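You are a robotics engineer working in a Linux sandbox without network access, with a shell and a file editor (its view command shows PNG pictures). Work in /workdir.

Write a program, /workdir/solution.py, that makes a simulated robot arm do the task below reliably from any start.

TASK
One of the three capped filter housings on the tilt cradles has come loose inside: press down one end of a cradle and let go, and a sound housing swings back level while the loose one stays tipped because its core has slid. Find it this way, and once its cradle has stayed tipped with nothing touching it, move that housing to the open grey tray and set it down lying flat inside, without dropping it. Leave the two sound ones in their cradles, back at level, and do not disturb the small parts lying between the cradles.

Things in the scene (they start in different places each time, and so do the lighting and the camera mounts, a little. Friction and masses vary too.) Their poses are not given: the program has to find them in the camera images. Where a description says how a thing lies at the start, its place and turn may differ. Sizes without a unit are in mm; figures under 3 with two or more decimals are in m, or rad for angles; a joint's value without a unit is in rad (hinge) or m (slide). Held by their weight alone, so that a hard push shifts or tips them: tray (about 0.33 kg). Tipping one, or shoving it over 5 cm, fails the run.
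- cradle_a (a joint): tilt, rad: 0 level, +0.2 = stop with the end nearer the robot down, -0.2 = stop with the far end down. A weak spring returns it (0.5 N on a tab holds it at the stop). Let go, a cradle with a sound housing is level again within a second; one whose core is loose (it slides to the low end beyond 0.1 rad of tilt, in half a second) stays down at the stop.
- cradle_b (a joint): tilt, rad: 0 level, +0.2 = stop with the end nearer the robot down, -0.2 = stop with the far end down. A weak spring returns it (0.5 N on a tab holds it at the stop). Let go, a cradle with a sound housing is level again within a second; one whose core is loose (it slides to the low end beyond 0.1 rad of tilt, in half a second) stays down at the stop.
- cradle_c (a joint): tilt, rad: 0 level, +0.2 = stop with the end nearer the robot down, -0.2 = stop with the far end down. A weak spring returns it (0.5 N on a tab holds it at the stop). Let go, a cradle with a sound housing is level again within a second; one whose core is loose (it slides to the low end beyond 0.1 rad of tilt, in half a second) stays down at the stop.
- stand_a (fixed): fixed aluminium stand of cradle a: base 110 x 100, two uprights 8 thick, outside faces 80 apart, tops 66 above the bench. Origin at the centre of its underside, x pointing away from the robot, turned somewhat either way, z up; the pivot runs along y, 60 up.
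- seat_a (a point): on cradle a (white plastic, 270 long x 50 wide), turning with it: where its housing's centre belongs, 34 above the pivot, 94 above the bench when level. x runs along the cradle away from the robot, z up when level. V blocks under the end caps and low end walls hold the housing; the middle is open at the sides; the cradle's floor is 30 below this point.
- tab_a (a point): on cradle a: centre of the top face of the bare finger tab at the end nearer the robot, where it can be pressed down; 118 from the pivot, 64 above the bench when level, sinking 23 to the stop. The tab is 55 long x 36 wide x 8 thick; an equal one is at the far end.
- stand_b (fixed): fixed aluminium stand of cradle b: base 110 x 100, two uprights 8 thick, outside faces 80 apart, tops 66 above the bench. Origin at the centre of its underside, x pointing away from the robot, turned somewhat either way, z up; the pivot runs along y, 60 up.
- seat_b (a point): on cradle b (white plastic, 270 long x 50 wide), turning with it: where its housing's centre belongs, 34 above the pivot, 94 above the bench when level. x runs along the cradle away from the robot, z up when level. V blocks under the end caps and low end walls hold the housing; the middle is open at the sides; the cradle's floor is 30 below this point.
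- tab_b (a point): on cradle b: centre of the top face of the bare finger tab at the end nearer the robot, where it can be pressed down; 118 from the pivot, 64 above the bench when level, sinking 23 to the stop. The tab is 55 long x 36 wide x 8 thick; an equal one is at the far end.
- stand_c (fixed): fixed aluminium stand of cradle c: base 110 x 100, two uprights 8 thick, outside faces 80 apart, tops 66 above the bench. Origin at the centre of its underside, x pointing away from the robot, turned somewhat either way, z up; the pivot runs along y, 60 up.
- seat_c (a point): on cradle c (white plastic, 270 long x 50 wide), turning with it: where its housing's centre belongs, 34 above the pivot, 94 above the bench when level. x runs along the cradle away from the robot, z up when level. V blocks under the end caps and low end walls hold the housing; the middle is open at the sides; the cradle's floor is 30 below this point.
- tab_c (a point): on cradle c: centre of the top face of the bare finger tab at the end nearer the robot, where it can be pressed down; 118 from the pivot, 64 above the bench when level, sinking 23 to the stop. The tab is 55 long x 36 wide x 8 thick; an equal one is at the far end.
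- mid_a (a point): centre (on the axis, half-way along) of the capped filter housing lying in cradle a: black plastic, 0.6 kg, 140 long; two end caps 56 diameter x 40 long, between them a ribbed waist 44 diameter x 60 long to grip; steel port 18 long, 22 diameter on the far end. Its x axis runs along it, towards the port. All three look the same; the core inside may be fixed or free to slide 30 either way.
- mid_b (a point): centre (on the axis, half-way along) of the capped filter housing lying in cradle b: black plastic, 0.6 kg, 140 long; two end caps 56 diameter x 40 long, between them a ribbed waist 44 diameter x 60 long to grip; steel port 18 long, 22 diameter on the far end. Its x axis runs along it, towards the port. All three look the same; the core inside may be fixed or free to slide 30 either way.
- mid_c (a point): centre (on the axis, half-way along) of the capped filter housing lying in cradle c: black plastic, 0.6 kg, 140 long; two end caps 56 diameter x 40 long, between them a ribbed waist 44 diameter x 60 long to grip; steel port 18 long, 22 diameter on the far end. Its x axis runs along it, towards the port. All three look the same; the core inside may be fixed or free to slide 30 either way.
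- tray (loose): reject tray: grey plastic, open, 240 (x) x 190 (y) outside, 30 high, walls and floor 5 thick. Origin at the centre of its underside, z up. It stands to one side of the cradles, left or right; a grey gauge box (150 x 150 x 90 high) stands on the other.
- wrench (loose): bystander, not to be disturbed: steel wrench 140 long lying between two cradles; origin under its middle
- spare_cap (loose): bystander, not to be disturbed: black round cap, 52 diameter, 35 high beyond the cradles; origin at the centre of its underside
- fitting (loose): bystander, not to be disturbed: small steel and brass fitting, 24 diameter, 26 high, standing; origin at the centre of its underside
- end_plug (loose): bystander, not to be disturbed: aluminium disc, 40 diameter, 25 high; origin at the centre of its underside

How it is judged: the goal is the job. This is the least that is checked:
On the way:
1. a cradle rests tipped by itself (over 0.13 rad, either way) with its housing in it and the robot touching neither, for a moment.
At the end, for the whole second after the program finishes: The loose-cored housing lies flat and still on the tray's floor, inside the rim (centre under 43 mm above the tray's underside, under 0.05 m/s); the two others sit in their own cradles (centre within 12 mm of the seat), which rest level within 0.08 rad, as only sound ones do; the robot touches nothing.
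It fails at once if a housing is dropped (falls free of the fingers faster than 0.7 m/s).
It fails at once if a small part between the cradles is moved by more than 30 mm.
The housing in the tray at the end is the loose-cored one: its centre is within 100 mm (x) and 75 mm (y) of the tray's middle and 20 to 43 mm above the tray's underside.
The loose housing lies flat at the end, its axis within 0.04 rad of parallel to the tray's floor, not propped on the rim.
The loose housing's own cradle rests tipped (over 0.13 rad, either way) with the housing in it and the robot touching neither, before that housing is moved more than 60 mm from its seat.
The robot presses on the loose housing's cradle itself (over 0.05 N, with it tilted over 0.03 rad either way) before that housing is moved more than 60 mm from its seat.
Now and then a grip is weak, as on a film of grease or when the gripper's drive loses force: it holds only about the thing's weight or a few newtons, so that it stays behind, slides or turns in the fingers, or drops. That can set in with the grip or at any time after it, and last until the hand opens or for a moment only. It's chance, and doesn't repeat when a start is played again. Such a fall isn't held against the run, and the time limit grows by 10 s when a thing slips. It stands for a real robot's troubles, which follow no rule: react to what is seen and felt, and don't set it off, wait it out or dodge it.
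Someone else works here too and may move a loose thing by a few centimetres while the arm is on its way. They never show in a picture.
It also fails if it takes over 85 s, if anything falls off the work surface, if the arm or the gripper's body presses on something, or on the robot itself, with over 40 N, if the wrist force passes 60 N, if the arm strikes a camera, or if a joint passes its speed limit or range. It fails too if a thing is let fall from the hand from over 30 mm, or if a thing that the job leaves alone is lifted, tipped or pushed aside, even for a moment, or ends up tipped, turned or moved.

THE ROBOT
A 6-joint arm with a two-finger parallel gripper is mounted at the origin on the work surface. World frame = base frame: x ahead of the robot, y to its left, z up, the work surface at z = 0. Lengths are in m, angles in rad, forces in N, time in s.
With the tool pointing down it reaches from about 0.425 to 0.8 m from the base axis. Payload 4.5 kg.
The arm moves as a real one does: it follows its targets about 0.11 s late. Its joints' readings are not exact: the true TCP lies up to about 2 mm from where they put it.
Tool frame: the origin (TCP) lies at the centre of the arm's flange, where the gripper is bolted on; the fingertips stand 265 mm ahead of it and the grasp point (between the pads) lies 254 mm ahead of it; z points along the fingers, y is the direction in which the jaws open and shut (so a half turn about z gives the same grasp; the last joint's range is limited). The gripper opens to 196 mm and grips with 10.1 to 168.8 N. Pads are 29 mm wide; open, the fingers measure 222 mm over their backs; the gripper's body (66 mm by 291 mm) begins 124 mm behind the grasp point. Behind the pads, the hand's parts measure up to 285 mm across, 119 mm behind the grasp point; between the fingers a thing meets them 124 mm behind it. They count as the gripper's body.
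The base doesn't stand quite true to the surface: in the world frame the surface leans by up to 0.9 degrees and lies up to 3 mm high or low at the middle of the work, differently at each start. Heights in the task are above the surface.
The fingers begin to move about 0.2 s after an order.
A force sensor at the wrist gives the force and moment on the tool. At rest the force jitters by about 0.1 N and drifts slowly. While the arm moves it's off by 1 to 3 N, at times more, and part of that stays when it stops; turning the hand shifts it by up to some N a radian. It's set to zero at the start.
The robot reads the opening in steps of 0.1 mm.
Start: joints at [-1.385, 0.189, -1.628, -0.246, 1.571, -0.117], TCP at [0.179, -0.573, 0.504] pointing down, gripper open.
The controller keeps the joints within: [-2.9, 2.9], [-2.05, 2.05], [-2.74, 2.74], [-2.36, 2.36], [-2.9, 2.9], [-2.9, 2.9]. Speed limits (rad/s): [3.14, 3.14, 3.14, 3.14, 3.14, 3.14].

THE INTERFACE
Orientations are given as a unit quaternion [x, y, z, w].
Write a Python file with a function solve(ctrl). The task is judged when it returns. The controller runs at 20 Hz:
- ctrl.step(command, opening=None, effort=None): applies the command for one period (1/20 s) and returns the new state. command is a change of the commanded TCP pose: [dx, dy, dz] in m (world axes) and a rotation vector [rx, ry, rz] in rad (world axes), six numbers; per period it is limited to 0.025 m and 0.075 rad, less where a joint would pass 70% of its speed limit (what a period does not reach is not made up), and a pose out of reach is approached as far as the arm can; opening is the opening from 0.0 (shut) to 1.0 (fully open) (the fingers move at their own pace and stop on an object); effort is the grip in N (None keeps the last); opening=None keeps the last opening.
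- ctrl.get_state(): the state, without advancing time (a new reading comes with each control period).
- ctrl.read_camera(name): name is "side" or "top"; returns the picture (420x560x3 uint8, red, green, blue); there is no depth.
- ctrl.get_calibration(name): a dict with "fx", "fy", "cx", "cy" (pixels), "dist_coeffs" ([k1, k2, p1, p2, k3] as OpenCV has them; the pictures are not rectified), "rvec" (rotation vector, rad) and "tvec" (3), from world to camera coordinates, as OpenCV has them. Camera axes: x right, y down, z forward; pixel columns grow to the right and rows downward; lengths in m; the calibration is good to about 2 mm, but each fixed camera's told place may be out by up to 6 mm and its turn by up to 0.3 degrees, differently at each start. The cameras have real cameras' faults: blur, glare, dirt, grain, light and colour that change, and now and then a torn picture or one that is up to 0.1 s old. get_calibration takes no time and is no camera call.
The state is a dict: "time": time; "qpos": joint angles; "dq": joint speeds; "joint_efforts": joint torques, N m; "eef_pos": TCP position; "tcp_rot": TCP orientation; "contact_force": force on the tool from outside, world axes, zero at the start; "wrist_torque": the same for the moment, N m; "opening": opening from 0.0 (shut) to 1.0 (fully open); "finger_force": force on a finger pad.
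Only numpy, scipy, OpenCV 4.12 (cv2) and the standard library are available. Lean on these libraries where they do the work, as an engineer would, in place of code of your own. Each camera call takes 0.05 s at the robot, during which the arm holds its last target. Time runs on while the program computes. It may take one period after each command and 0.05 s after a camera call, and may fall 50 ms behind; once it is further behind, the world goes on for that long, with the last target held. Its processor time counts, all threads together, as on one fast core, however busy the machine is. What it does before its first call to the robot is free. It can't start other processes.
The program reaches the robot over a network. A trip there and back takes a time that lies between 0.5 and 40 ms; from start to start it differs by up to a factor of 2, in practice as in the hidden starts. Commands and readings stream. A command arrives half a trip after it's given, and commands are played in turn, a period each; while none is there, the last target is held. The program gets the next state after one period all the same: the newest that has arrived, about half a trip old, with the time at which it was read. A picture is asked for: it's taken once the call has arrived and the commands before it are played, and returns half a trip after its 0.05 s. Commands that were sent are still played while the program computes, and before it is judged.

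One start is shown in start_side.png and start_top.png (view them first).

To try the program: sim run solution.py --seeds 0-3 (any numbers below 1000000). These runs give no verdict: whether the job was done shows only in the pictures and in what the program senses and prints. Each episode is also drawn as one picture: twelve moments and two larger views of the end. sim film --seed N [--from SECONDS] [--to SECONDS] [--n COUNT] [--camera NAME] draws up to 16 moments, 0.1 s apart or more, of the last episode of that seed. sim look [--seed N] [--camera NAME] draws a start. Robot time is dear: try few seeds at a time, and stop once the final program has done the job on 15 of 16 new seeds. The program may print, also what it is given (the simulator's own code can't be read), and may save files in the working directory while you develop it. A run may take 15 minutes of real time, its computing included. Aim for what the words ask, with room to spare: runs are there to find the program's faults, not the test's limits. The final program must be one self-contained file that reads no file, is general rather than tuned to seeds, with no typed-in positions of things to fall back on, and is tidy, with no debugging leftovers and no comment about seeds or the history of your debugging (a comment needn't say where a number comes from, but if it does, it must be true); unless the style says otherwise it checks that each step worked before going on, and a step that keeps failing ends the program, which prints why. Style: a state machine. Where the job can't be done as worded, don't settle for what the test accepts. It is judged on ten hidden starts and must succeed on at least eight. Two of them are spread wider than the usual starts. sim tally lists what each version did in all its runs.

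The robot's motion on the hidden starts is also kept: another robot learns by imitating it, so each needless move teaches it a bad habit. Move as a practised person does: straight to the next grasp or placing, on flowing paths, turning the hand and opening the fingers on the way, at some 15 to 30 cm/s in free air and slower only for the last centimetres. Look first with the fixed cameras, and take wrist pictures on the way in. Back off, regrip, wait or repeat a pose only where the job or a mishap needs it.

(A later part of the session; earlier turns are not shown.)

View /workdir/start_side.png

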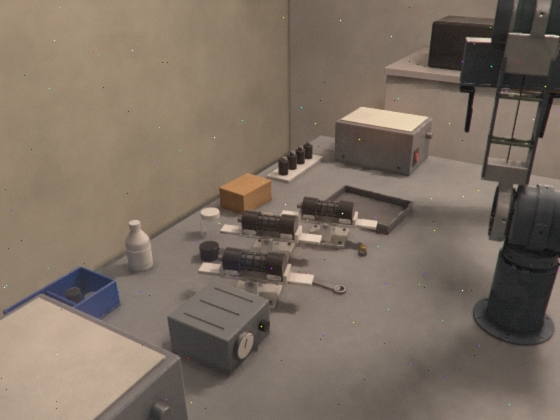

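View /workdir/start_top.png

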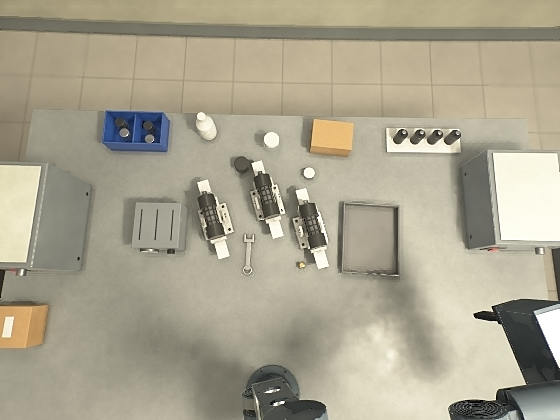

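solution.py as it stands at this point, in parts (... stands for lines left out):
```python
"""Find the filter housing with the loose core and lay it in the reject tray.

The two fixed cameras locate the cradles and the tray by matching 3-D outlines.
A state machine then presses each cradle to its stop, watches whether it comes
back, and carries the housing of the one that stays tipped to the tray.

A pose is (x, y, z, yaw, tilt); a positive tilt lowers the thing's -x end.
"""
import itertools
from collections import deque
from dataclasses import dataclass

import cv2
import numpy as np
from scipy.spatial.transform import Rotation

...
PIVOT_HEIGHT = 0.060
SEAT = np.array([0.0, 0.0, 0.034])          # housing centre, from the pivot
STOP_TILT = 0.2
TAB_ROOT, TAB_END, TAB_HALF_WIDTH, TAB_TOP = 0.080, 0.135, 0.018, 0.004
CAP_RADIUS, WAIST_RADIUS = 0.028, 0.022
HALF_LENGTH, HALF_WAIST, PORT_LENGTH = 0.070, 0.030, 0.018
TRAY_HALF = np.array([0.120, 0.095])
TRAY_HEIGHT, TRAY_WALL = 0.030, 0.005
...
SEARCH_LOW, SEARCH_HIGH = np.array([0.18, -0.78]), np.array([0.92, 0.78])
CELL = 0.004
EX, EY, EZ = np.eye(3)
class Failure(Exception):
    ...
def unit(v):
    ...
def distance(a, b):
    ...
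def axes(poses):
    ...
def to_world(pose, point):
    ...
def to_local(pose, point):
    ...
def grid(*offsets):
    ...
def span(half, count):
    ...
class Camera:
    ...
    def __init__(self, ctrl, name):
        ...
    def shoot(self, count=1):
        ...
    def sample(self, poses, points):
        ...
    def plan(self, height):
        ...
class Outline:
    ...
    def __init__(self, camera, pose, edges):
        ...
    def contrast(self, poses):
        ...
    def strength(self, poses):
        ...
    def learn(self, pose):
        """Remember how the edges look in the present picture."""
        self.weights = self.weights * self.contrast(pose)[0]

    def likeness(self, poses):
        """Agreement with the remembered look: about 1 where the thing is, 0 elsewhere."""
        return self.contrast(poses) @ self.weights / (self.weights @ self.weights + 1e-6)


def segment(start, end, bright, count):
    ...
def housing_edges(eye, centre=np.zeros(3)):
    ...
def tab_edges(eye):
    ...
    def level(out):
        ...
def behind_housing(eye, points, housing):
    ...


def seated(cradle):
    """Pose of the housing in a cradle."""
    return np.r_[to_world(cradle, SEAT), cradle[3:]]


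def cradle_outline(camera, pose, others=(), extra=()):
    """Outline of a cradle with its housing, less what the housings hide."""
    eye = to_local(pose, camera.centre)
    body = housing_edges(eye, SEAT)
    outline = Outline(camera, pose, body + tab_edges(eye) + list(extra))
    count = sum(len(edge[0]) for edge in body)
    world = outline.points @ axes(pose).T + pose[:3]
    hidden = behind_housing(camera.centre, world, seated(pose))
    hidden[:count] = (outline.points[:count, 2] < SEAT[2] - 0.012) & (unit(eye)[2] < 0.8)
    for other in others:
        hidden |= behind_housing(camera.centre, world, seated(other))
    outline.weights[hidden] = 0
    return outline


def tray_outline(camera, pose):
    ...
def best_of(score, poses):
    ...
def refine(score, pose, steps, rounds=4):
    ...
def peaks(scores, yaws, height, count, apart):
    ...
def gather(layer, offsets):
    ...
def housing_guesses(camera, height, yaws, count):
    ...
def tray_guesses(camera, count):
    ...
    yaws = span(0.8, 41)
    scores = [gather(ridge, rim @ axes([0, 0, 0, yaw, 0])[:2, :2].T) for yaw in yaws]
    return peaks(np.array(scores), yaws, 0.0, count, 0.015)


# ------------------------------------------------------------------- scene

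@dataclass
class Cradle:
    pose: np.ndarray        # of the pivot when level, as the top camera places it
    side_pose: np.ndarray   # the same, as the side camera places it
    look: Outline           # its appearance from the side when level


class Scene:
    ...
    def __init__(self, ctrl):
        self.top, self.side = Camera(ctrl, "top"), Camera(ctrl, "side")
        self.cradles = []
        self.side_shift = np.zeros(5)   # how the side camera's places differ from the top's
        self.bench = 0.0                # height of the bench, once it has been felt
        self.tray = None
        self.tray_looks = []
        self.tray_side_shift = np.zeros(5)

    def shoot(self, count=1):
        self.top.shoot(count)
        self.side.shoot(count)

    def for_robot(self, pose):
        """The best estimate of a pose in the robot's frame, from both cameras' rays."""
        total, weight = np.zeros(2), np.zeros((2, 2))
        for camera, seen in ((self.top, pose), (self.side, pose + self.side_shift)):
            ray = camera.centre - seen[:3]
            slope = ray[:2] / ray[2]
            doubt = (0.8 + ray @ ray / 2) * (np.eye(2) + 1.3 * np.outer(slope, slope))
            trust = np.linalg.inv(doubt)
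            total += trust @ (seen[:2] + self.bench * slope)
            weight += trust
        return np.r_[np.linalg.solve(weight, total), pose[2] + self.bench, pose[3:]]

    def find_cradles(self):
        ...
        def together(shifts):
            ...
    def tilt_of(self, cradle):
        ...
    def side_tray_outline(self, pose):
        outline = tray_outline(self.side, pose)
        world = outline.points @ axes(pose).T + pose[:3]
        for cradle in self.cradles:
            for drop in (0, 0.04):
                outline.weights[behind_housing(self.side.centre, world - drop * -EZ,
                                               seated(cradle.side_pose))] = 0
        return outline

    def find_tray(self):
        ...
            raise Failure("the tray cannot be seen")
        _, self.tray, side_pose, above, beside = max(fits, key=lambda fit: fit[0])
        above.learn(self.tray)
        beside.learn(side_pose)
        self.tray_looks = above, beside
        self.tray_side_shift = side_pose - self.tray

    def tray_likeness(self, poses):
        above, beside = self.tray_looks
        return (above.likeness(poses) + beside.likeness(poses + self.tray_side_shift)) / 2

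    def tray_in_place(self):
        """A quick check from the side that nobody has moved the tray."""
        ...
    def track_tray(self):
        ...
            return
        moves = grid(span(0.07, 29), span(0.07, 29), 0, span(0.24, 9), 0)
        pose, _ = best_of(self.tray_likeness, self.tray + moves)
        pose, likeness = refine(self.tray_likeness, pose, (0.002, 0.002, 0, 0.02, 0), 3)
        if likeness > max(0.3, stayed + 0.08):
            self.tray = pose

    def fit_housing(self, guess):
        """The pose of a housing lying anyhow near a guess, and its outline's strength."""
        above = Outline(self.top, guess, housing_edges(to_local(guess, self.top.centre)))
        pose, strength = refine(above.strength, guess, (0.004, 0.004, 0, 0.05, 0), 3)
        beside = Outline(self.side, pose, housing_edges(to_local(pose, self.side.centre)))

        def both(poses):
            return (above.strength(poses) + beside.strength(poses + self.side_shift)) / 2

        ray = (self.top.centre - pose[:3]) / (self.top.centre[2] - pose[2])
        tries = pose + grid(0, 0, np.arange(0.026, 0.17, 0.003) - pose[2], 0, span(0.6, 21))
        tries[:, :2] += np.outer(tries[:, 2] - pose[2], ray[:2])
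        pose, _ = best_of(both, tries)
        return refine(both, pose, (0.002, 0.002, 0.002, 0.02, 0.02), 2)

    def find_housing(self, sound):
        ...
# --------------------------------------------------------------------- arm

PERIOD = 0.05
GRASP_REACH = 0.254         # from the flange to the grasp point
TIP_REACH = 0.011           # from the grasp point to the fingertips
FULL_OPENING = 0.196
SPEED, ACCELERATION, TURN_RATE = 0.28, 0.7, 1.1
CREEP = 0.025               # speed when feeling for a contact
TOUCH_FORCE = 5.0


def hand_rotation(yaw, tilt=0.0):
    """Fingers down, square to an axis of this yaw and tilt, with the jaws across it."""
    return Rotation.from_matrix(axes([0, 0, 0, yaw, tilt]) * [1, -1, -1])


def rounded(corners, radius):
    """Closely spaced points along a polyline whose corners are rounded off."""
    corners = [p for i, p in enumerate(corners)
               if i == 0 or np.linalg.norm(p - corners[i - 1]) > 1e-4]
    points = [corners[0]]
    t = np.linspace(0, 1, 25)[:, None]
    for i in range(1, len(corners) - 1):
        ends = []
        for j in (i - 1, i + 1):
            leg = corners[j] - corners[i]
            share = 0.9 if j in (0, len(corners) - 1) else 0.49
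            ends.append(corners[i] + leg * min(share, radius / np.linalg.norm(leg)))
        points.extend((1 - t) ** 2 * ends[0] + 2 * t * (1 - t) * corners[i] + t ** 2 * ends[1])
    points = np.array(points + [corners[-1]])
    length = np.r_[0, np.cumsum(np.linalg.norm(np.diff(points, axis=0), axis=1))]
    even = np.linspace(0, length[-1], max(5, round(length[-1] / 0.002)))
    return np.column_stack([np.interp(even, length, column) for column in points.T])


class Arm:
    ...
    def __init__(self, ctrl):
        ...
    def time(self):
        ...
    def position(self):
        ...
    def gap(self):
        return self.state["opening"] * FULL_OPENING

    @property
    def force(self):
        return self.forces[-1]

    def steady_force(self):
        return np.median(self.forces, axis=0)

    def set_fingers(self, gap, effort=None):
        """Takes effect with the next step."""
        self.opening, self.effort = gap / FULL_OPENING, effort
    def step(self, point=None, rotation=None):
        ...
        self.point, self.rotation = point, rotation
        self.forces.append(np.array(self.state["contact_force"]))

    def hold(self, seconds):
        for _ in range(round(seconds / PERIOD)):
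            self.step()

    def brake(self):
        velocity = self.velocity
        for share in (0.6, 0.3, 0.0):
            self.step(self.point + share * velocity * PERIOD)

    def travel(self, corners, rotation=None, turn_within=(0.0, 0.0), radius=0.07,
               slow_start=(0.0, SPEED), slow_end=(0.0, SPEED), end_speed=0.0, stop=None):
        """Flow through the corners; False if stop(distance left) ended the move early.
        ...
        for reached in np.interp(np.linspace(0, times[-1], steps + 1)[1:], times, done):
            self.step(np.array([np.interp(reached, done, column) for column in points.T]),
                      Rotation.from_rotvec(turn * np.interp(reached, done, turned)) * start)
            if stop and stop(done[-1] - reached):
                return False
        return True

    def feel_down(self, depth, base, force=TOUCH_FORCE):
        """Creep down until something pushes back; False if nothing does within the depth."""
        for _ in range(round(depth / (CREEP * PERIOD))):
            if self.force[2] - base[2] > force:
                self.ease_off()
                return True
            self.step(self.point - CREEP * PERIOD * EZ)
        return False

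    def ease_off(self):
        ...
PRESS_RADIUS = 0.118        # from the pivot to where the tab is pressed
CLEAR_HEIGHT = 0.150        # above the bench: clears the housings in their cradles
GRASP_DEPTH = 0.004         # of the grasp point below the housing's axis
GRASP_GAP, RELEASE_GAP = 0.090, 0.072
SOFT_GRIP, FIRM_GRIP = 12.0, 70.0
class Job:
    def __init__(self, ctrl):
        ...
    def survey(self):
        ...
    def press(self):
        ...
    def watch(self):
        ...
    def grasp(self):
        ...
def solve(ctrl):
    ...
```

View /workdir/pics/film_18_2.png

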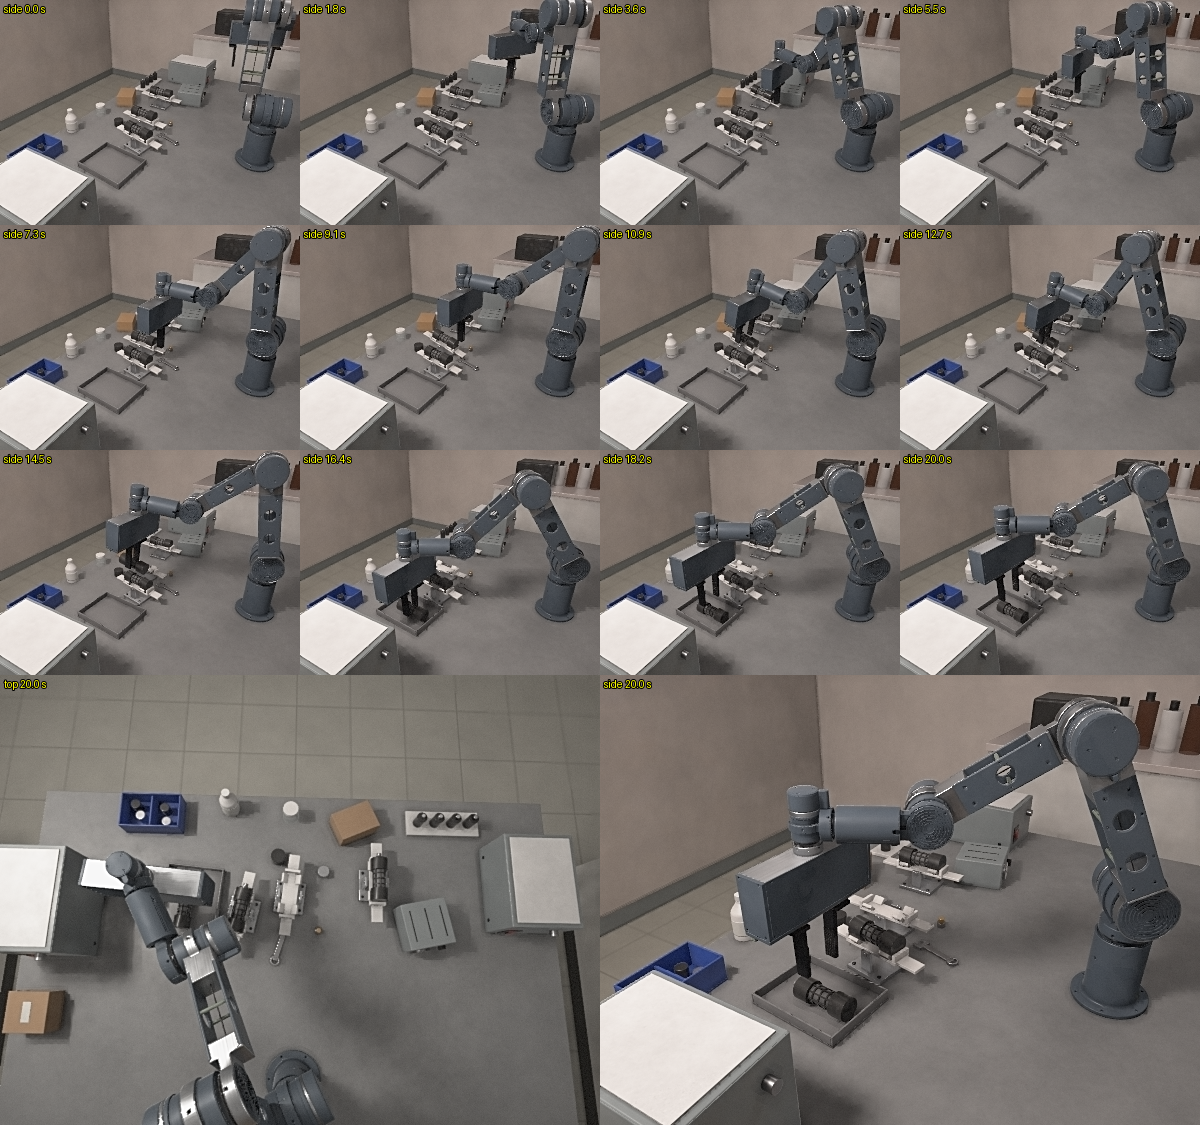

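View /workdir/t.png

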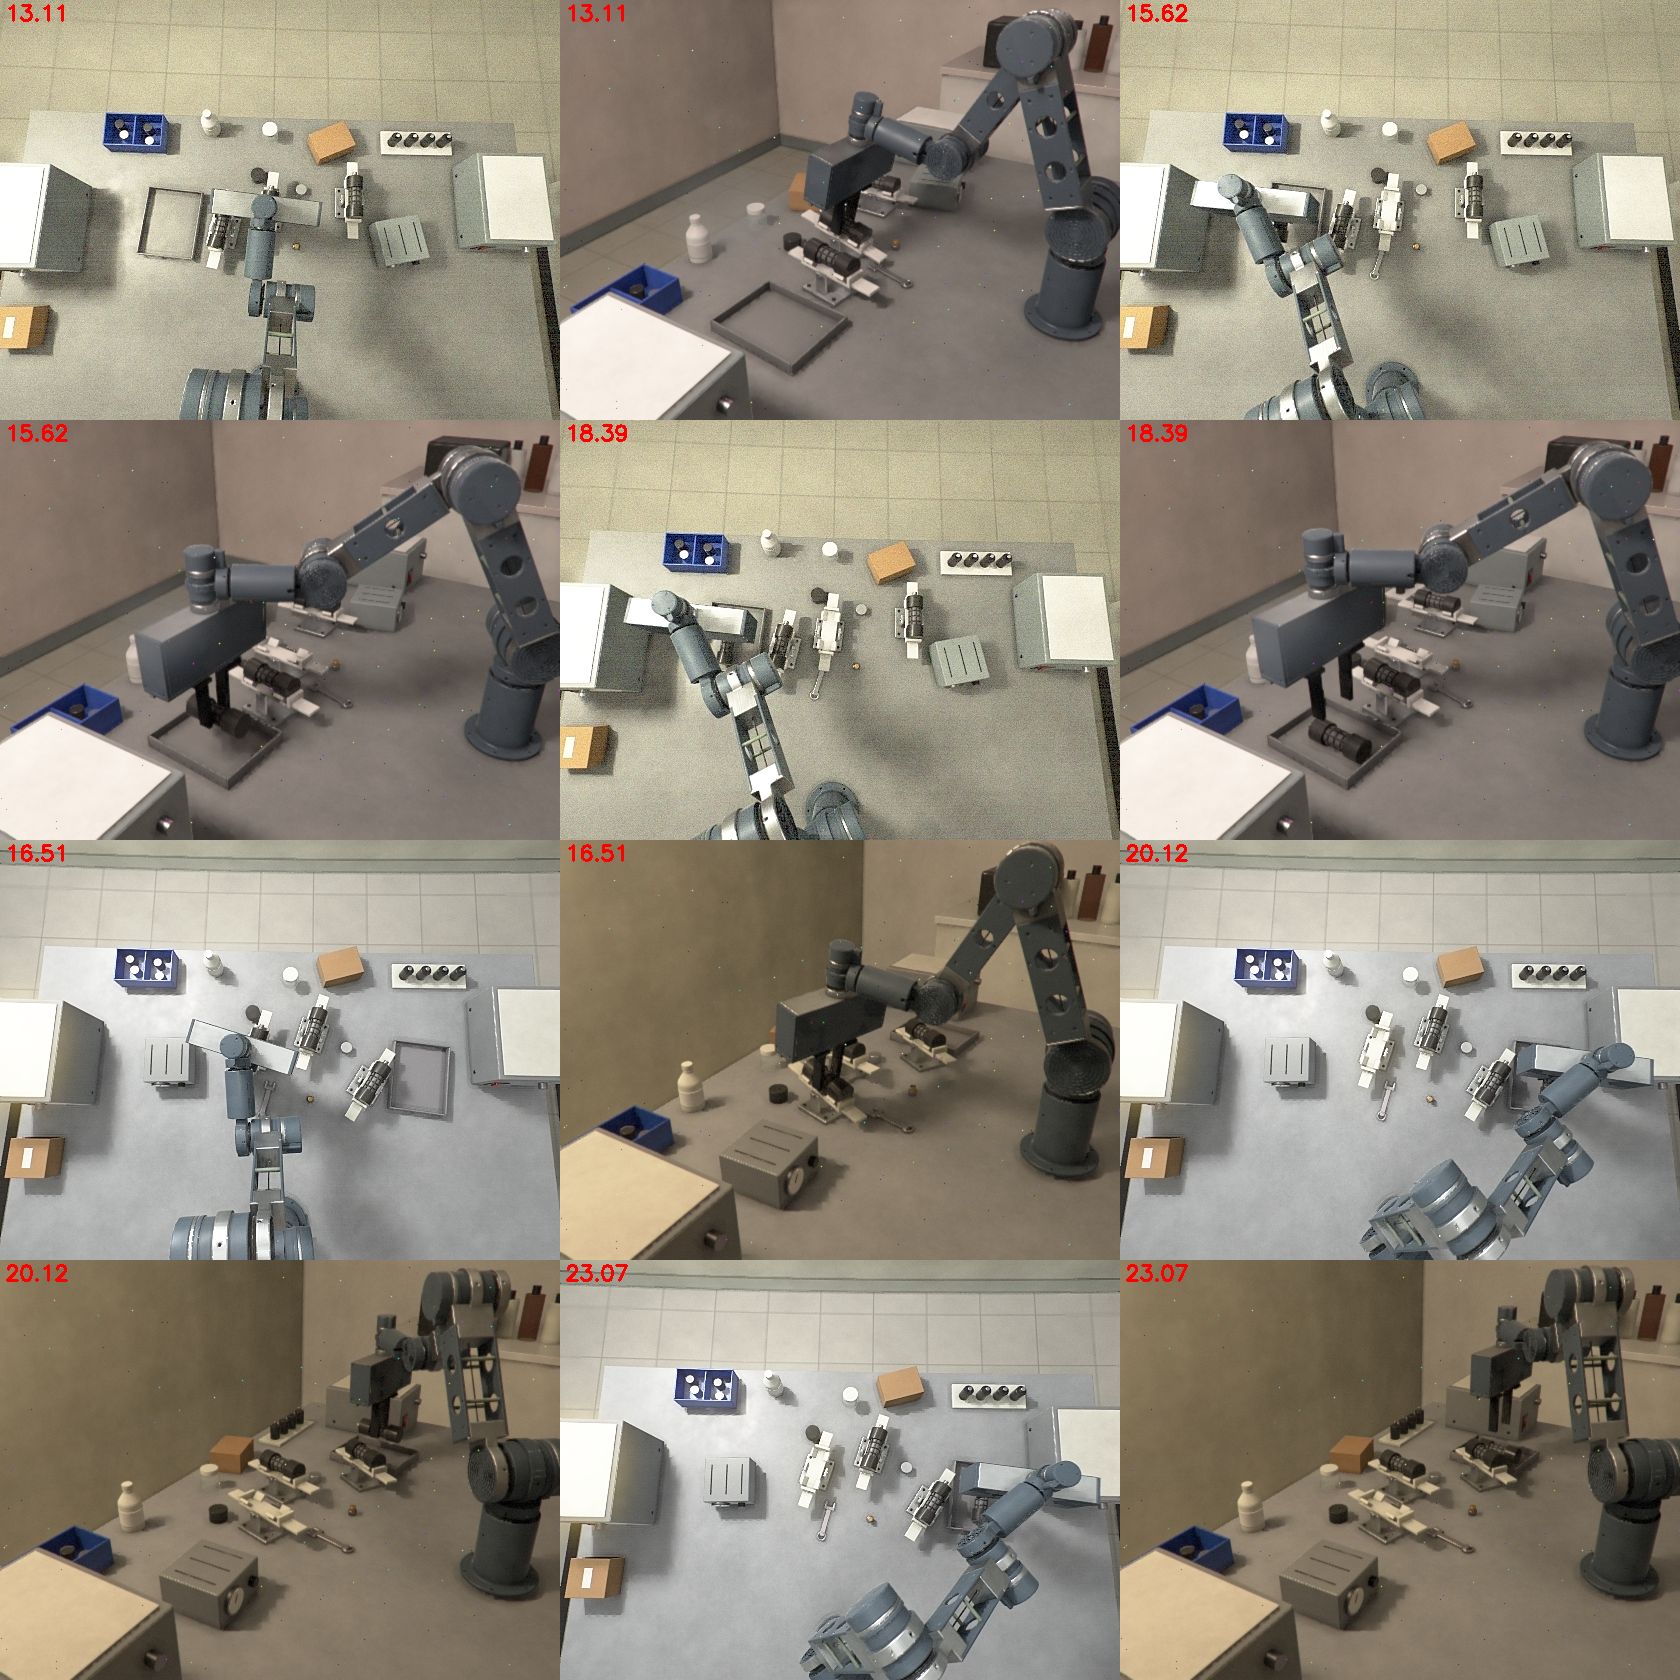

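```bash
cd /workdir; python3 - <<'E'
import pickle,glob,numpy as np
from scipy.spatial.transform import Rotation as R
np.set_printoptions(precision=3,suppress=True,linewidth=200)
for f in sorted(glob.glob('data/r_*.pkl')):
    d=pickle.load(open(f,'rb'));L=d['log']
    for i,(c,o,e,s,n) in enumerate(L):
        if n.endswith('ease_off') and n.startswith('press'):
            print(s['qpos'],np.hypot(*s['eef_pos'][:2]))
            print(np.array([l[3]['finger_force'] for l in L[i-22:i]]))
            print(np.array([l[3]['eef_pos'][2]*1e3-265 for l in L[i-22:i]]).round(1))
E
sim film --seed 2 --from 17.5 --to 20.9 --n 6 --camera side
```

```text
[-0.59   0.444 -2.036 -0.911  1.571 -0.565] 0.5804129799801971
[0.    0.    0.    0.    0.    0.    0.    0.    0.    0.    0.391 0.076 0.12  0.175 0.179 0.206 0.22  0.236 0.251 0.264 0.28  7.911]
[122.2 110.7  99.6  89.9  81.9  75.7  71.   67.4  64.2  61.2  58.1  55.2  52.9  51.1  49.7  48.4  47.1  45.8  44.5  43.3  42.   40.9]
[-0.073  0.234 -2.377 -1.043  1.571  0.037] 0.47370513412948007
[0.    0.    0.    0.    0.    0.    0.    0.    0.    0.    0.    0.    0.    0.049 0.268 0.206 0.223 0.224 0.208 0.161 0.078 8.676]
[146.9 144.5 140.8 135.1 127.4 117.7 106.8  96.2  86.9  79.1  73.   68.4  64.8  61.8  58.7  55.6  52.6  50.2  48.4  46.9  45.5  44.3]
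[-0.737  0.167 -2.527 -1.127  1.571 -0.173] 0.42711879009995996
[ 0.     0.     0.     0.     0.     0.     0.     1.84   0.     0.012  0.243  0.102  0.15   0.169  0.173  0.192  0.201  0.215  0.226  0.238  0.25  13.269]
[89.4 81.5 75.2 70.6 67.  63.8 60.9 57.9 55.3 53.1 51.4 50.  48.6 47.3 45.9 44.6 43.3 42.  40.7 39.4 38.2 37.2]
[-0.265  0.351 -2.205 -0.989  1.571  0.03 ] 0.5295503430096747
[ 0.     0.     0.     0.     0.     0.     0.     0.     0.     0.     0.     0.     0.     0.805  0.066  0.259  0.154  0.202  0.208  0.236  0.247 16.015]
[143.  140.2 135.6 129.4 121.6 111.8 101.   90.5  81.3  73.9  68.1  63.8  60.4  57.3  54.2  51.1  48.3  46.   44.3  42.9  41.6  40.8]
[ 0.119  0.249 -2.378 -1.059  1.57   0.409] 0.4748277297389368
[ 0.     0.     0.     0.     0.     0.     0.     0.     0.     0.     0.     0.043  0.226  0.181  0.179  0.183  0.172  0.138  0.078  0.003  0.    11.277]
[134.2 126.1 116.2 105.3  94.8  85.6  78.   72.2  67.8  64.4  61.3  58.3  55.1  52.3  50.   48.2  46.8  45.4  44.1  42.7  41.4  40.4]
picture: /workdir/pics/part_0_2.png
```

View /workdir/pics/part_0_2.png

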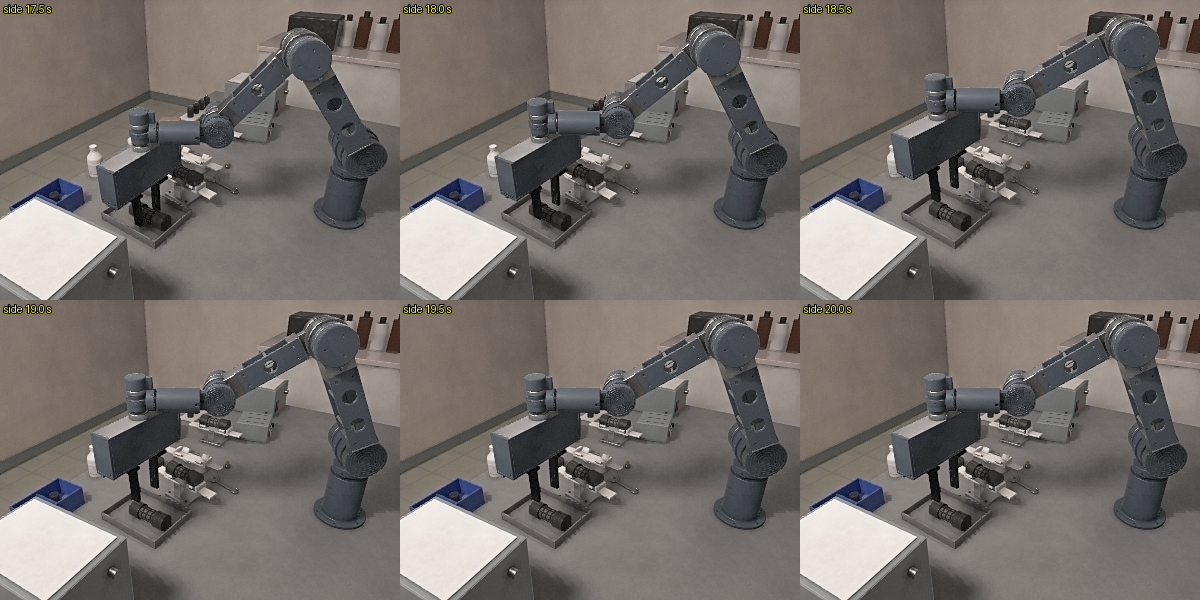

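```bash
cd /workdir; python3 - <<'E'
s=open('vis.py').read()
s=s.replace('''        return self.contrast(poses) @ self.weights / (self.weights @ self.weights + 1e-6)
''','''        size = np.abs(self.weights)
        return np.clip(self.contrast(poses), -size, size) @ self.weights / (size @ size + 1e-6)
''')
s=s.replace('''        """Remember how the edges look in the present picture."""
        self.weights = self.weights * self.contrast(pose)[0]
''','''        """Remember how the edges look in the present picture, and forget the faint ones."""
        weights = self.weights * self.contrast(pose)[0]
        clear = np.abs(weights) > 0.25 * np.abs(weights).mean()
        self.points, self.weights = self.points[clear], weights[clear]
        self.pairs = self.pairs[np.tile(clear, 2)]
''')
s=s.replace("others=(), extra=()","others=()").replace(" + list(extra)","")
s=s.replace("then presses each cradle to its stop, watches","then presses the cradles down in turn, watches").replace("watches whether it comes\nback, and carries the housing of the one that stays tipped to the tray.","watches whether each comes\nback, and carries the housing of the one that stays tipped to the tray.")
open('vis.py','w').write(s)

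s=open('scene.py').read()
s=s.replace("@dataclass\n","@dataclass(eq=False)\n")
s=s.replace("        self.bench = 0.0                # height of the bench, once it has been felt\n","        self.touches = []               # points of the bench, worked out from touched tabs\n")
s=s.replace('''    def for_robot(self, pose):''','''    def bench(self, place):
        """Height of the bench at a place: a plane through the touches, expected near level."""
        if not self.touches:
            return 0.0
        touches = np.array(self.touches)
        middle = touches.mean(axis=0)
        spread = touches - middle
        lean = np.linalg.solve(spread[:, :2].T @ spread[:, :2] + 0.2 ** 2 * np.eye(2),
                               spread[:, :2].T @ spread[:, 2])
        return middle[2] + lean @ (place[:2] - middle[:2])

    def for_robot(self, pose):''')
s=s.replace("        total, weight = np.zeros(2)","        bench = self.bench(pose)\n        total, weight = np.zeros(2)").replace("self.bench * slope","bench * slope").replace("pose[2] + self.bench,","pose[2] + bench,")
s=s.replace("""            for drop in (0, 0.04):
                outline.weights[behind_housing(self.side.centre, world - drop * -EZ,
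                                               seated(cradle.side_pose))] = 0
""","""            for blocker in (seated(cradle.side_pose), cradle.side_pose):
                outline.weights[behind_housing(self.side.centre, world, blocker)] = 0
""")
a=s.index("    def tray_likeness");b=s.index("    def fit_housing")
s=s[:a]+'''    def track_tray(self, with_top):
        """Take new pictures and follow the tray if it was moved; returns by how much."""
        above, beside = self.tray_looks
        self.side.shoot()
        if with_top:
            self.top.shoot()

        def likeness(poses):
            value = beside.likeness(poses + self.tray_side_shift)
            return (value + above.likeness(poses)) / 2 if with_top else value

        _, stayed = refine(likeness, self.tray, (0.001, 0.001, 0, 0, 0), 1)
        pose, found = self.tray, stayed
        for yaws in (0, span(0.24, 7)):
            if found < (0.6 if pose is self.tray else 0.4):
                pose, _ = best_of(likeness, self.tray + grid(span(0.065, 27), span(0.065, 27), 0, yaws, 0))
                pose, found = refine(likeness, pose, (0.002, 0.002, 0, 0.02, 0), 2)
        print('tray', with_top, stayed, found, pose - self.tray)  # DEV
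        if found < max(0.25, stayed + 0.08):
            return 0.0
        moved, self.tray = distance(pose, self.tray), pose
        return moved

    def in_tray(self, housing):
        """Whether a housing at a pose in the robot's frame lies flat inside the tray."""
        tray = self.for_robot(self.tray)
        ends = np.array([to_local(tray, to_world(housing, x * EX)) for x in (-HALF_LENGTH, HALF_LENGTH)])
        return (np.all(np.abs(ends[:, :2]) < TRAY_HALF - TRAY_WALL)
                and ends[:, 2].mean() < TRAY_WALL + CAP_RADIUS + 0.009 and abs(housing[4]) < 0.1)

'''+s[b:]
open('scene.py','w').write(s)

s=open('arm.py').read()
s=s.replace("CREEP = 0.025 ","CREEP = 0.022 ")
s=s.replace("TOUCH_FORCE = 5.0\n","NEAREST, FARTHEST = 0.37, 0.84      # from the base axis, with the fingers down\n")
a=s.index("    def feel_down")
s=s[:a]+'''    def feel_down(self, height, touched, speed=CREEP):
        """Creep down until touched(); False if the height is reached first."""
        while not touched():
            if self.position[2] < height or self.point[2] < height - 0.012:
                return False
            self.step(self.point - speed * PERIOD * EZ)
        return True

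    def ease_off(self):
        """Take back the command's lead over the arm, so that it presses no harder."""
        self.step(np.r_[self.point[:2], max(self.point[2], self.position[2])])
        self.velocity = np.zeros(3)
'''
s=s.replace('''    def steady_force''','''    @property
    def pad_force(self):
        return self.state["finger_force"]

    def steady_force''')
s=s.replace('''    def brake(self):
        velocity = self.velocity
''','''    def brake(self):
        velocity = self.velocity
''')
s=s.replace('''def rounded(''','''def nearest_yaw(yaw, to):
    """The yaw, or the yaw a half turn round, whichever is nearer to another."""
    return to + (yaw - to + np.pi / 2) % np.pi - np.pi / 2


def nearest_on(start, end, point):
    """The point of a straight leg that passes nearest to a point, seen from above."""
    leg = end - start
    share = (point[:2] - start[:2]) @ leg[:2] / (leg[:2] @ leg[:2] + 1e-9)
    return start + np.clip(share, 0, 1) * leg


def round_the_base(start, end):
    """Corners of a leg, bowed outwards where it would fold the arm too tightly."""
    closest = nearest_on(start, end, np.zeros(2))
    radius = np.linalg.norm(closest[:2])
    if radius > 0.40 or min(distance(closest, start), distance(closest, end)) < 0.05:
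        return [start, end]
    return [start, np.r_[closest[:2] * 0.43 / radius, closest[2]], end]


def rounded(''')
s=s.replace('''    @property
    def gap(''','''    @property
    def yaw(self):
        x, y, _ = self.rotation.apply(EX)
        return np.arctan2(y, x)

    @property
    def gap(''')
open('arm.py','w').write(s)
E
cat > job.py <<'E'


# --------------------------------------------------------------------- job

PRESS_RADIUS = 0.118        # from the pivot to where the tab is pressed
PRESS_LEVER = 0.104         # from the pivot to the fingertips' inner edge
PRESS_TILT = 0.15           # tips the core over, yet keeps the fingers off the hard stop
PRESS_SPEED = 0.04
HOUSING_TOP = PIVOT_HEIGHT + SEAT[2] + CAP_RADIUS
CLEARANCE = 0.028
GRASP_DEPTH = 0.007         # of the grasp point below the housing's axis
GRASP_BIAS = 0.003          # of the grasp towards the end the core has slid to
GRASP_GAP, NARROW_GAP = 0.090, 0.070
SOFT_GRIP, FIRM_GRIP = 12.0, 35.0
TOUCH_FORCE = 5.0
MAX_VISITS = {"survey": 3, "press": 7, "grasp": 5, "inspect": 6, "lower": 8}


class Job:
    """The state machine: each state is a method that returns the next one, or None at the end.

    survey -> press -> release -> (press ...) -> confirm -> grasp -> carry -> lower -> let_go
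    A mishap leads to inspect, which finds the housing again.
    """

    def __init__(self, ctrl):
        self.scene, self.arm = Scene(ctrl), Arm(ctrl)
        self.untested = []
        self.cradle = None          # the one under test; in the end the loose housing's
        self.dwell = 0.4            # how long a tab is held down
        self.housing = None         # pose to grasp at, in the robot's frame
        self.in_cradle = True
        self.grip_gap = None
        self.free_force = None      # wrist force with the housing hanging in the hand
        self.rested_well = True

    def run(self):
        state, visits, trouble = self.survey, Counter(), "no progress"
        while state:
            name = state.__name__
            visits[name] += 1
            if visits[name] > MAX_VISITS.get(name, np.inf):
                raise Failure(f"'{name}' keeps failing: {self.trouble}")
            print(f'{self.arm.time:.2f}', name)  # DEV
            state = state()

    def mishap(self, what, then):
        """Note what went wrong, and go on with the state that deals with it."""
        self.trouble = what
        print(f"{self.arm.time:.1f} s: {what}")
        return then

    # Helpers

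    @property
    def sound_cradles(self):
        return [cradle for cradle in self.scene.cradles if cradle is not self.cradle]

    def route(self, goal, height):
        """Corners of a path up to a height, across, and to above the goal."""
        arm = self.arm
        start = arm.point + 0.12 * arm.velocity
        start[2] = max(start[2], height)
        return round_the_base(start, np.r_[goal[:2], height])

    def over_housings(self, place):
        """Height of the grasp point at which the bare fingers clear every housing."""
        return self.scene.bench(place) + HOUSING_TOP + CLEARANCE + TIP_REACH

    def look_at_tilt(self):
        """The tilt of the cradle under test; None if the pictures do not show it."""
        for _ in range(3):
            self.scene.side.shoot()
            tilt, likeness = self.scene.tilt_of(self.cradle)
            print('tilt', round(tilt, 3), round(likeness, 2))  # DEV
            if likeness > 0.4:
                return tilt
        return None

    def seat_pose(self, tilt):
        return seated(self.scene.for_robot(self.cradle.pose) + [0, 0, 0, 0, tilt])

    def grasp_point(self):
        return to_world(self.housing, np.array([-GRASP_BIAS, 0, -GRASP_DEPTH]))

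    def tray_target(self):
        """Grasp point and yaw that lay the housing, port and all, in the middle of the tray."""
        tray = self.scene.for_robot(self.scene.tray)
        tray[3] = nearest_yaw(tray[3], self.arm.yaw)
        offset = [-PORT_LENGTH / 2 - GRASP_BIAS, 0, TRAY_WALL + CAP_RADIUS - GRASP_DEPTH]
        return to_world(tray, np.array(offset)), tray[3]

    def lost_grip(self):
        return self.arm.gap < self.grip_gap - 0.002

    # States

    def survey(self):
        """Find the cradles and the tray before moving."""
        self.scene.shoot(3)
        try:
            self.scene.find_cradles()
            self.scene.find_tray()
        except Failure as failure:
            return self.mishap(str(failure), self.survey)
        return self.press

    def press(self):
        """Go to the next cradle's near tab with shut fingers and push it down."""
        arm, scene = self.arm, self.scene
        if not self.untested:
            if self.cradle:
                self.mishap("no cradle stayed tipped", None)
                self.dwell += 0.8
            self.untested = sorted(scene.cradles, key=lambda c: c.pose[1], reverse=bool(arm.point[1] > 0))
        self.cradle = self.untested[0]
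        pose = scene.for_robot(self.cradle.pose)
        tab = to_world(pose, np.array([-PRESS_RADIUS, 0, TAB_TOP + TIP_REACH]))
        doubt = 0.005 if scene.touches else 0.008

        arm.set_fingers(0, SOFT_GRIP)
        arm.travel(self.route(tab, self.over_housings(tab))[int(not scene.touches):] + [tab + doubt * EZ],
                   hand_rotation(pose[3]), turn_within=(0.02, 0.04), radius=0.06, end_speed=PRESS_SPEED)
        if not arm.feel_down(tab[2] - 0.013, lambda: arm.pad_force > 0.01, PRESS_SPEED):
            arm.ease_off()
            return self.mishap("the tab was not felt", self.press)
        contact = arm.position[2] + PRESS_SPEED * PERIOD / 2
        scene.touches.append(np.r_[tab[:2], contact - PIVOT_HEIGHT - TAB_TOP - TIP_REACH])
        print('touch', scene.touches[-1], contact - tab[2])  # DEV

        depth = arm.point[2] - (contact - PRESS_TILT * PRESS_LEVER)
        for _ in range(3):
            base = arm.steady_force()[2]
            if not arm.travel([arm.point - max(depth, 0.001) * EZ], slow_start=(1, PRESS_SPEED),
                              stop=lambda left: arm.force[2] - base > TOUCH_FORCE):
                arm.ease_off()
            for _ in range(round(self.dwell / PERIOD)):
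                arm.ease_off() if arm.force[2] - base > TOUCH_FORCE else arm.step()
            tilt = self.look_at_tilt()
            if tilt is None or tilt > 0.115:
                return self.release
            depth = min(0.008, (PRESS_TILT - tilt) * PRESS_LEVER)
        return self.mishap("the cradle did not tip under the fingers", self.press)

    def release(self):
        """Lift off the tab and see whether the cradle follows."""
        arm = self.arm
        arm.travel([arm.point + 0.06 * EZ], end_speed=0.15)
        tilt = self.look_at_tilt()
        if tilt is not None and tilt < 0.08:
            self.untested.pop(0)
            return self.press
        return self.confirm

    def confirm(self):
        """Move over the housing, opening the hand, and see that the cradle is still down."""
        arm = self.arm
        self.housing = self.seat_pose(STOP_TILT)
        over = self.grasp_point() + 0.075 * axes(self.housing)[:, 2]
        arm.set_fingers(GRASP_GAP)
        arm.travel([np.r_[arm.point[:2], over[2] + 0.012], over + 0.012 * axes(self.housing)[:, 2], over],
                   hand_rotation(*self.housing[3:]), radius=0.05, end_speed=0.05)
        tilt = self.look_at_tilt()
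        if tilt is None:
            return self.mishap("the cradle's tilt cannot be seen", self.press)
        if tilt < 0.13:
            self.untested.pop(0)
            return self.press
        return self.grasp

    def grasp(self):
        """Come down round the waist, and close while yielding sideways to centre on it."""
        arm = self.arm
        grip, (_, across, up) = self.grasp_point(), axes(self.housing).T
        if not NEAREST < np.linalg.norm(grip[:2]) < FARTHEST:
            raise Failure("the housing lies out of reach")
        rotation = hand_rotation(*self.housing[3:])
        if self.in_cradle:
            arm.set_fingers(GRASP_GAP)
            arm.travel([grip], rotation, slow_end=(0.015, 0.1))
        else:
            arm.set_fingers(NARROW_GAP)
            over = grip + up * (self.over_housings(grip) - grip[2]) / up[2]
            arm.travel(self.route(over, over[2]) + [grip + 0.048 * up], rotation, turn_within=(0, 0.04))
            arm.hold(0.15)
            base = arm.steady_force()[2]
            if not arm.travel([grip], slow_start=(1, CREEP), stop=lambda left: (
                    arm.force[2] - base > TOUCH_FORCE or arm.pad_force > TOUCH_FORCE)):
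                arm.ease_off()
                if (arm.position - grip) @ up > GRASP_DEPTH + TIP_REACH - 0.004:
                    return self.mishap("the fingers were blocked on the way down", self.inspect)
                arm.step(arm.point + 0.002 * up)

        arm.set_fingers(0, SOFT_GRIP)
        arm.step()
        self.scene.track_tray(with_top=True)
        arm.step()
        base, closed = arm.force, 0
        for _ in range(30):
            before, push = arm.gap, (arm.force - base) @ across
            arm.step(arm.point + across * np.clip(0.00015 * push * (abs(push) > 1.5), -0.0015, 0.0015))
            closed += arm.gap < NARROW_GAP - 0.005 and before - arm.gap < 0.001
            if closed >= (1 if abs(push) < 3 else 7):
                break
        arm.set_fingers(0, FIRM_GRIP)
        arm.hold(0.1)
        print('grip', arm.gap, arm.pad_force, (arm.point - grip) @ across, arm.force - base)  # DEV
        if not 2 * WAIST_RADIUS - 0.004 < arm.gap < 2 * CAP_RADIUS + 0.003:
            return self.mishap("the fingers did not close on the housing", self.inspect)
        self.grip_gap = arm.gap
        return self.carry

    def carry(self):
        """Lift the housing and swing it over to the tray, levelling it on the way."""
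        arm = self.arm
        rest, yaw = self.tray_target()
        in_the_way = any(distance(nearest_on(arm.point, rest, cradle.pose), cradle.pose) < 0.11
                         for cradle in self.sound_cradles)
        obstacle = HOUSING_TOP if in_the_way else HOUSING_TOP - 0.03
        height = self.scene.bench(arm.point) + obstacle + CLEARANCE + CAP_RADIUS
        height = max(height, arm.point[2] + 0.05)
        picked = arm.point
        arm.velocity = np.zeros(3)
        arm.travel(self.route(rest, height) + [rest + 0.075 * EZ], hand_rotation(yaw),
                   turn_within=(0.02, 0.0), radius=0.045, slow_start=(0.02, 0.1), end_speed=0.1,
                   stop=lambda left: self.lost_grip())
        if not self.lost_grip():
            return self.lower
        arm.set_fingers(GRASP_GAP, SOFT_GRIP)
        arm.brake()
        if self.in_cradle and distance(arm.point, picked) < 0.02:
            return self.mishap("the housing stayed behind", self.recheck_cradle)
        return self.mishap("the housing slipped out of the fingers", self.inspect)

    def recheck_cradle(self):
        """After a slip at the lift, take the housing again if it still sits in its seat."""
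        self.arm.hold(0.5)
        self.scene.side.shoot()
        tilt, likeness = self.scene.tilt_of(self.cradle)
        print('recheck', tilt, likeness)  # DEV
        if likeness < 0.5:
            return self.inspect
        self.housing = self.seat_pose(min(tilt, STOP_TILT))
        return self.grasp

    def lower(self):
        """Check where the tray is now, and lower the housing until the floor carries it."""
        arm = self.arm
        self.scene.track_tray(with_top=False)
        rest, yaw = self.tray_target()
        weight = arm.steady_force()[2]

        def touched():
            return arm.force[2] - weight > TOUCH_FORCE or self.lost_grip()

        if arm.travel([arm.point - 0.008 * EZ, rest + 0.04 * EZ, rest + 0.007 * EZ], hand_rotation(yaw),
                      turn_within=(0, 0.03), radius=0.02, end_speed=CREEP,
                      stop=lambda left: arm.force[2] - weight > TOUCH_FORCE + 3 or self.lost_grip()):
            weight = max(weight, arm.steady_force()[2] + 1.5)
            if not arm.feel_down(rest[2] - 0.014, touched):
                self.rested_well = False
        arm.ease_off()
        print('down', arm.position - rest, arm.force, weight)  # DEV
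        if self.lost_grip():
            arm.set_fingers(NARROW_GAP, SOFT_GRIP)
            return self.mishap("the housing slipped out over the tray", self.inspect)
        self.rested_well = abs(arm.position[2] - rest[2]) < 0.009
        if arm.position[2] - rest[2] > 0.009:
            return self.mishap("the housing touched down early", self.settle)
        return self.let_go

    def settle(self):
        """Loosen the grip and go on down, so that a housing hanging askew turns flat."""
        arm = self.arm
        rest, _ = self.tray_target()
        arm.set_fingers(0, SOFT_GRIP)
        arm.hold(0.1)
        arm.feel_down(rest[2] - 0.005, lambda: arm.force[2] > 12 or self.lost_grip())
        arm.ease_off()
        print('settled', arm.position - rest, arm.force)  # DEV
        return self.let_go

    def let_go(self):
        """Open, lift clear, and check that the housing was left inside the tray."""
        arm, scene = self.arm, self.scene
        self.housing = np.r_[arm.position + arm.rotation.apply([GRASP_BIAS, 0, -GRASP_DEPTH]), arm.yaw, 0]
        self.in_cradle = False
        arm.set_fingers(NARROW_GAP)
        for _ in range(20):
            arm.step()
            if arm.gap > 2 * CAP_RADIUS:
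                break
        else:
            raise Failure("the fingers do not open")
        arm.travel([arm.point + 0.085 * EZ])
        scene.track_tray(with_top=False)
        if self.rested_well and scene.in_tray(self.housing):
            return None
        return self.mishap("the housing may not lie flat in the tray", self.inspect)

    def inspect(self):
        """Swing the arm out of the top camera's view, and find where the housing lies."""
        arm, scene = self.arm, self.scene
        arm.set_fingers(NARROW_GAP, SOFT_GRIP)
        for _ in range(20):
            if arm.gap > 2 * CAP_RADIUS:
                break
            arm.step()
        bearing = np.arctan2(arm.point[1], arm.point[0])
        bearing += 0.8 if bearing < -0.4 else -0.8
        aside = np.array([0.46 * np.cos(bearing), 0.46 * np.sin(bearing), 0.22])
        arm.travel(self.route(aside, aside[2]), hand_rotation(nearest_yaw(arm.yaw, 0)), turn_within=(0.06, 0))
        try:
            seen = self.still_housing()
        except Failure as failure:
            return self.mishap(str(failure), self.inspect)
        scene.track_tray(with_top=True)
        self.housing = scene.for_robot(seen)
        print('found', self.housing)  # DEV
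        if scene.in_tray(self.housing):
            return None
        yaw = nearest_yaw(seen[3], 0.5 * np.arctan2(seen[1], seen[0]))
        self.housing[3:] = yaw, seen[4] * np.cos(yaw - seen[3])
        self.in_cradle = False
        return self.grasp

    def still_housing(self):
        """The loose housing's pose, once two looks agree that it has stopped rolling."""
        self.scene.shoot()
        seen = self.scene.find_housing(self.sound_cradles)
        for _ in range(6):
            self.scene.shoot()
            before, (seen, strength) = seen, self.scene.fit_housing(seen)
            if strength < CLEAR_HOUSING:
                seen = self.scene.find_housing(self.sound_cradles)
            elif distance(seen, before) < 0.004:
                return seen
            self.arm.hold(0.3)
        raise Failure("the housing does not come to rest")


def solve(ctrl):
    try:
        Job(ctrl).run()
    except Failure as failure:
        print(f"Stopped: {failure}")
E
sed -i 's/from collections import deque/from collections import Counter, deque/' vis.py
sed -i 's/< 2.8:/< CLEAR_HOUSING:/; s/^@dataclass(eq=False)/CLEAR_HOUSING = 2.8         # outline strength above which a housing counts as seen\n\n\n&/' scene.py
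cat > mk.sh <<'E'
cat vis.py scene.py arm.py job.py > full.py; grep -v '# DEV' full.py > solution.py; cat full.py rec.py > try.py
E
sh mk.sh; sim run try.py --seeds 4-6
```

```text
seed 4: ran (15.97 s, 0.21 s of it while the program computed)
  peaks (forces smoothed over 0.04 s; joint_speed as a share of its limit): {'wrist_N': 15.92, 'joint_speed': 0.47}
  printed:
    0.00 survey
    0.00 press
    touch [ 0.4982 -0.2183  0.0003] 0.0003203446353706868
    tilt 0.22 0.65
    3.98 release
    tilt -0.02 0.89
    4.48 press
    touch [0.4485 0.061  0.0017] 0.001399083839167925
    tilt 0.26 0.15
    tilt 0.25 0.16
    tilt 0.23 0.17
    7.09 release
    tilt 0.14 0.45
    7.70 confirm
    tilt 0.2 0.86
    8.51 grasp
    tray True 0.9336724281311035 0.9336724281311035 [0. 0. 0. 0. 0.]
    grip 0.043431206106870235 34.99077379703522 0.0029047096956172913 [-9.8405 -1.5182 11.4578]
    9.97 carry
    12.52 lower
    tray False 0.6445303559303284 0.6445303559303284 [0. 0. 0. 0. 0.]
    down [ 0.0013  0.0006 -0.0005] [-2.2094 -1.5679  6.9225] -6.0923004035478225
    13.62 let_go
    tray False 0.8767510056495667 0.8767510056495667 [0. 0. 0. 0. 0.]
    /workdir/data/r_1799218538303954793.pkl
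seed 5: ran (12.92 s, 0.23 s of it while the program computed)
  peaks (forces smoothed over 0.04 s; joint_speed as a share of its limit): {'wrist_N': 15.04, 'joint_speed': 0.3}
  printed:
    0.00 survey
    0.00 press
    touch [ 0.3707 -0.2624 -0.0043] -0.004306983840472442
    tilt 0.22 0.82
    3.90 release
    tilt 0.21 0.93
    4.40 confirm
    tilt 0.21 0.91
    5.21 grasp
    tray True 0.9963014721870422 0.9963014721870422 [0. 0. 0. 0. 0.]
    grip 0.043431206106870235 34.99989688396454 -0.0013571582462084046 [-7.3456  5.7392 11.0095]
    6.57 carry
    9.87 lower
    tray False 0.8139473795890808 0.8139473795890808 [0. 0. 0. 0. 0.]
    down [0.0019 0.0006 0.0089] [-3.0762 -2.6096 12.5802] -6.182452685614069
    10.57 let_go
    tray False 0.9130223989486694 0.9130223989486694 [0. 0. 0. 0. 0.]
    /workdir/data/r_1799218531981488851.pkl
seed 6: ran (13.22 s, 0.19 s of it while the program computed)
  peaks (forces smoothed over 0.04 s; joint_speed as a share of its limit): {'wrist_N': 15.99, 'joint_speed': 0.26}
  printed:
    0.00 survey
    0.00 press
    touch [ 0.4668 -0.2393  0.0024] 0.0024057271918046103
    tilt 0.23 0.83
    3.71 release
    tilt 0.21 0.87
    4.21 confirm
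    tilt 0.2 0.88
    5.02 grasp
    tray True 0.9858924150466919 0.9858924150466919 [0. 0. 0. 0. 0.]
    grip 0.043431206106870235 34.85350012779236 0.004317259371760091 [ 6.2407 -5.4791 -2.9098]
    6.47 carry
    9.97 lower
    tray False 0.7189821600914001 0.7189821600914001 [0. 0. 0. 0. 0.]
    down [0.0013 0.0006 0.0038] [-2.531  -1.6086  6.4716] -6.8821054992128
    10.88 let_go
    tray False 0.8910762071609497 0.8910762071609497 [0. 0. 0. 0. 0.]
    /workdir/data/r_1799218533215610196.pkl
seed 4 drawn, picture: /workdir/pics/film_21_4.png
seed 5 drawn, picture: /workdir/pics/film_21_5.png
seed 6 drawn, picture: /workdir/pics/film_21_6.png
3 run
```

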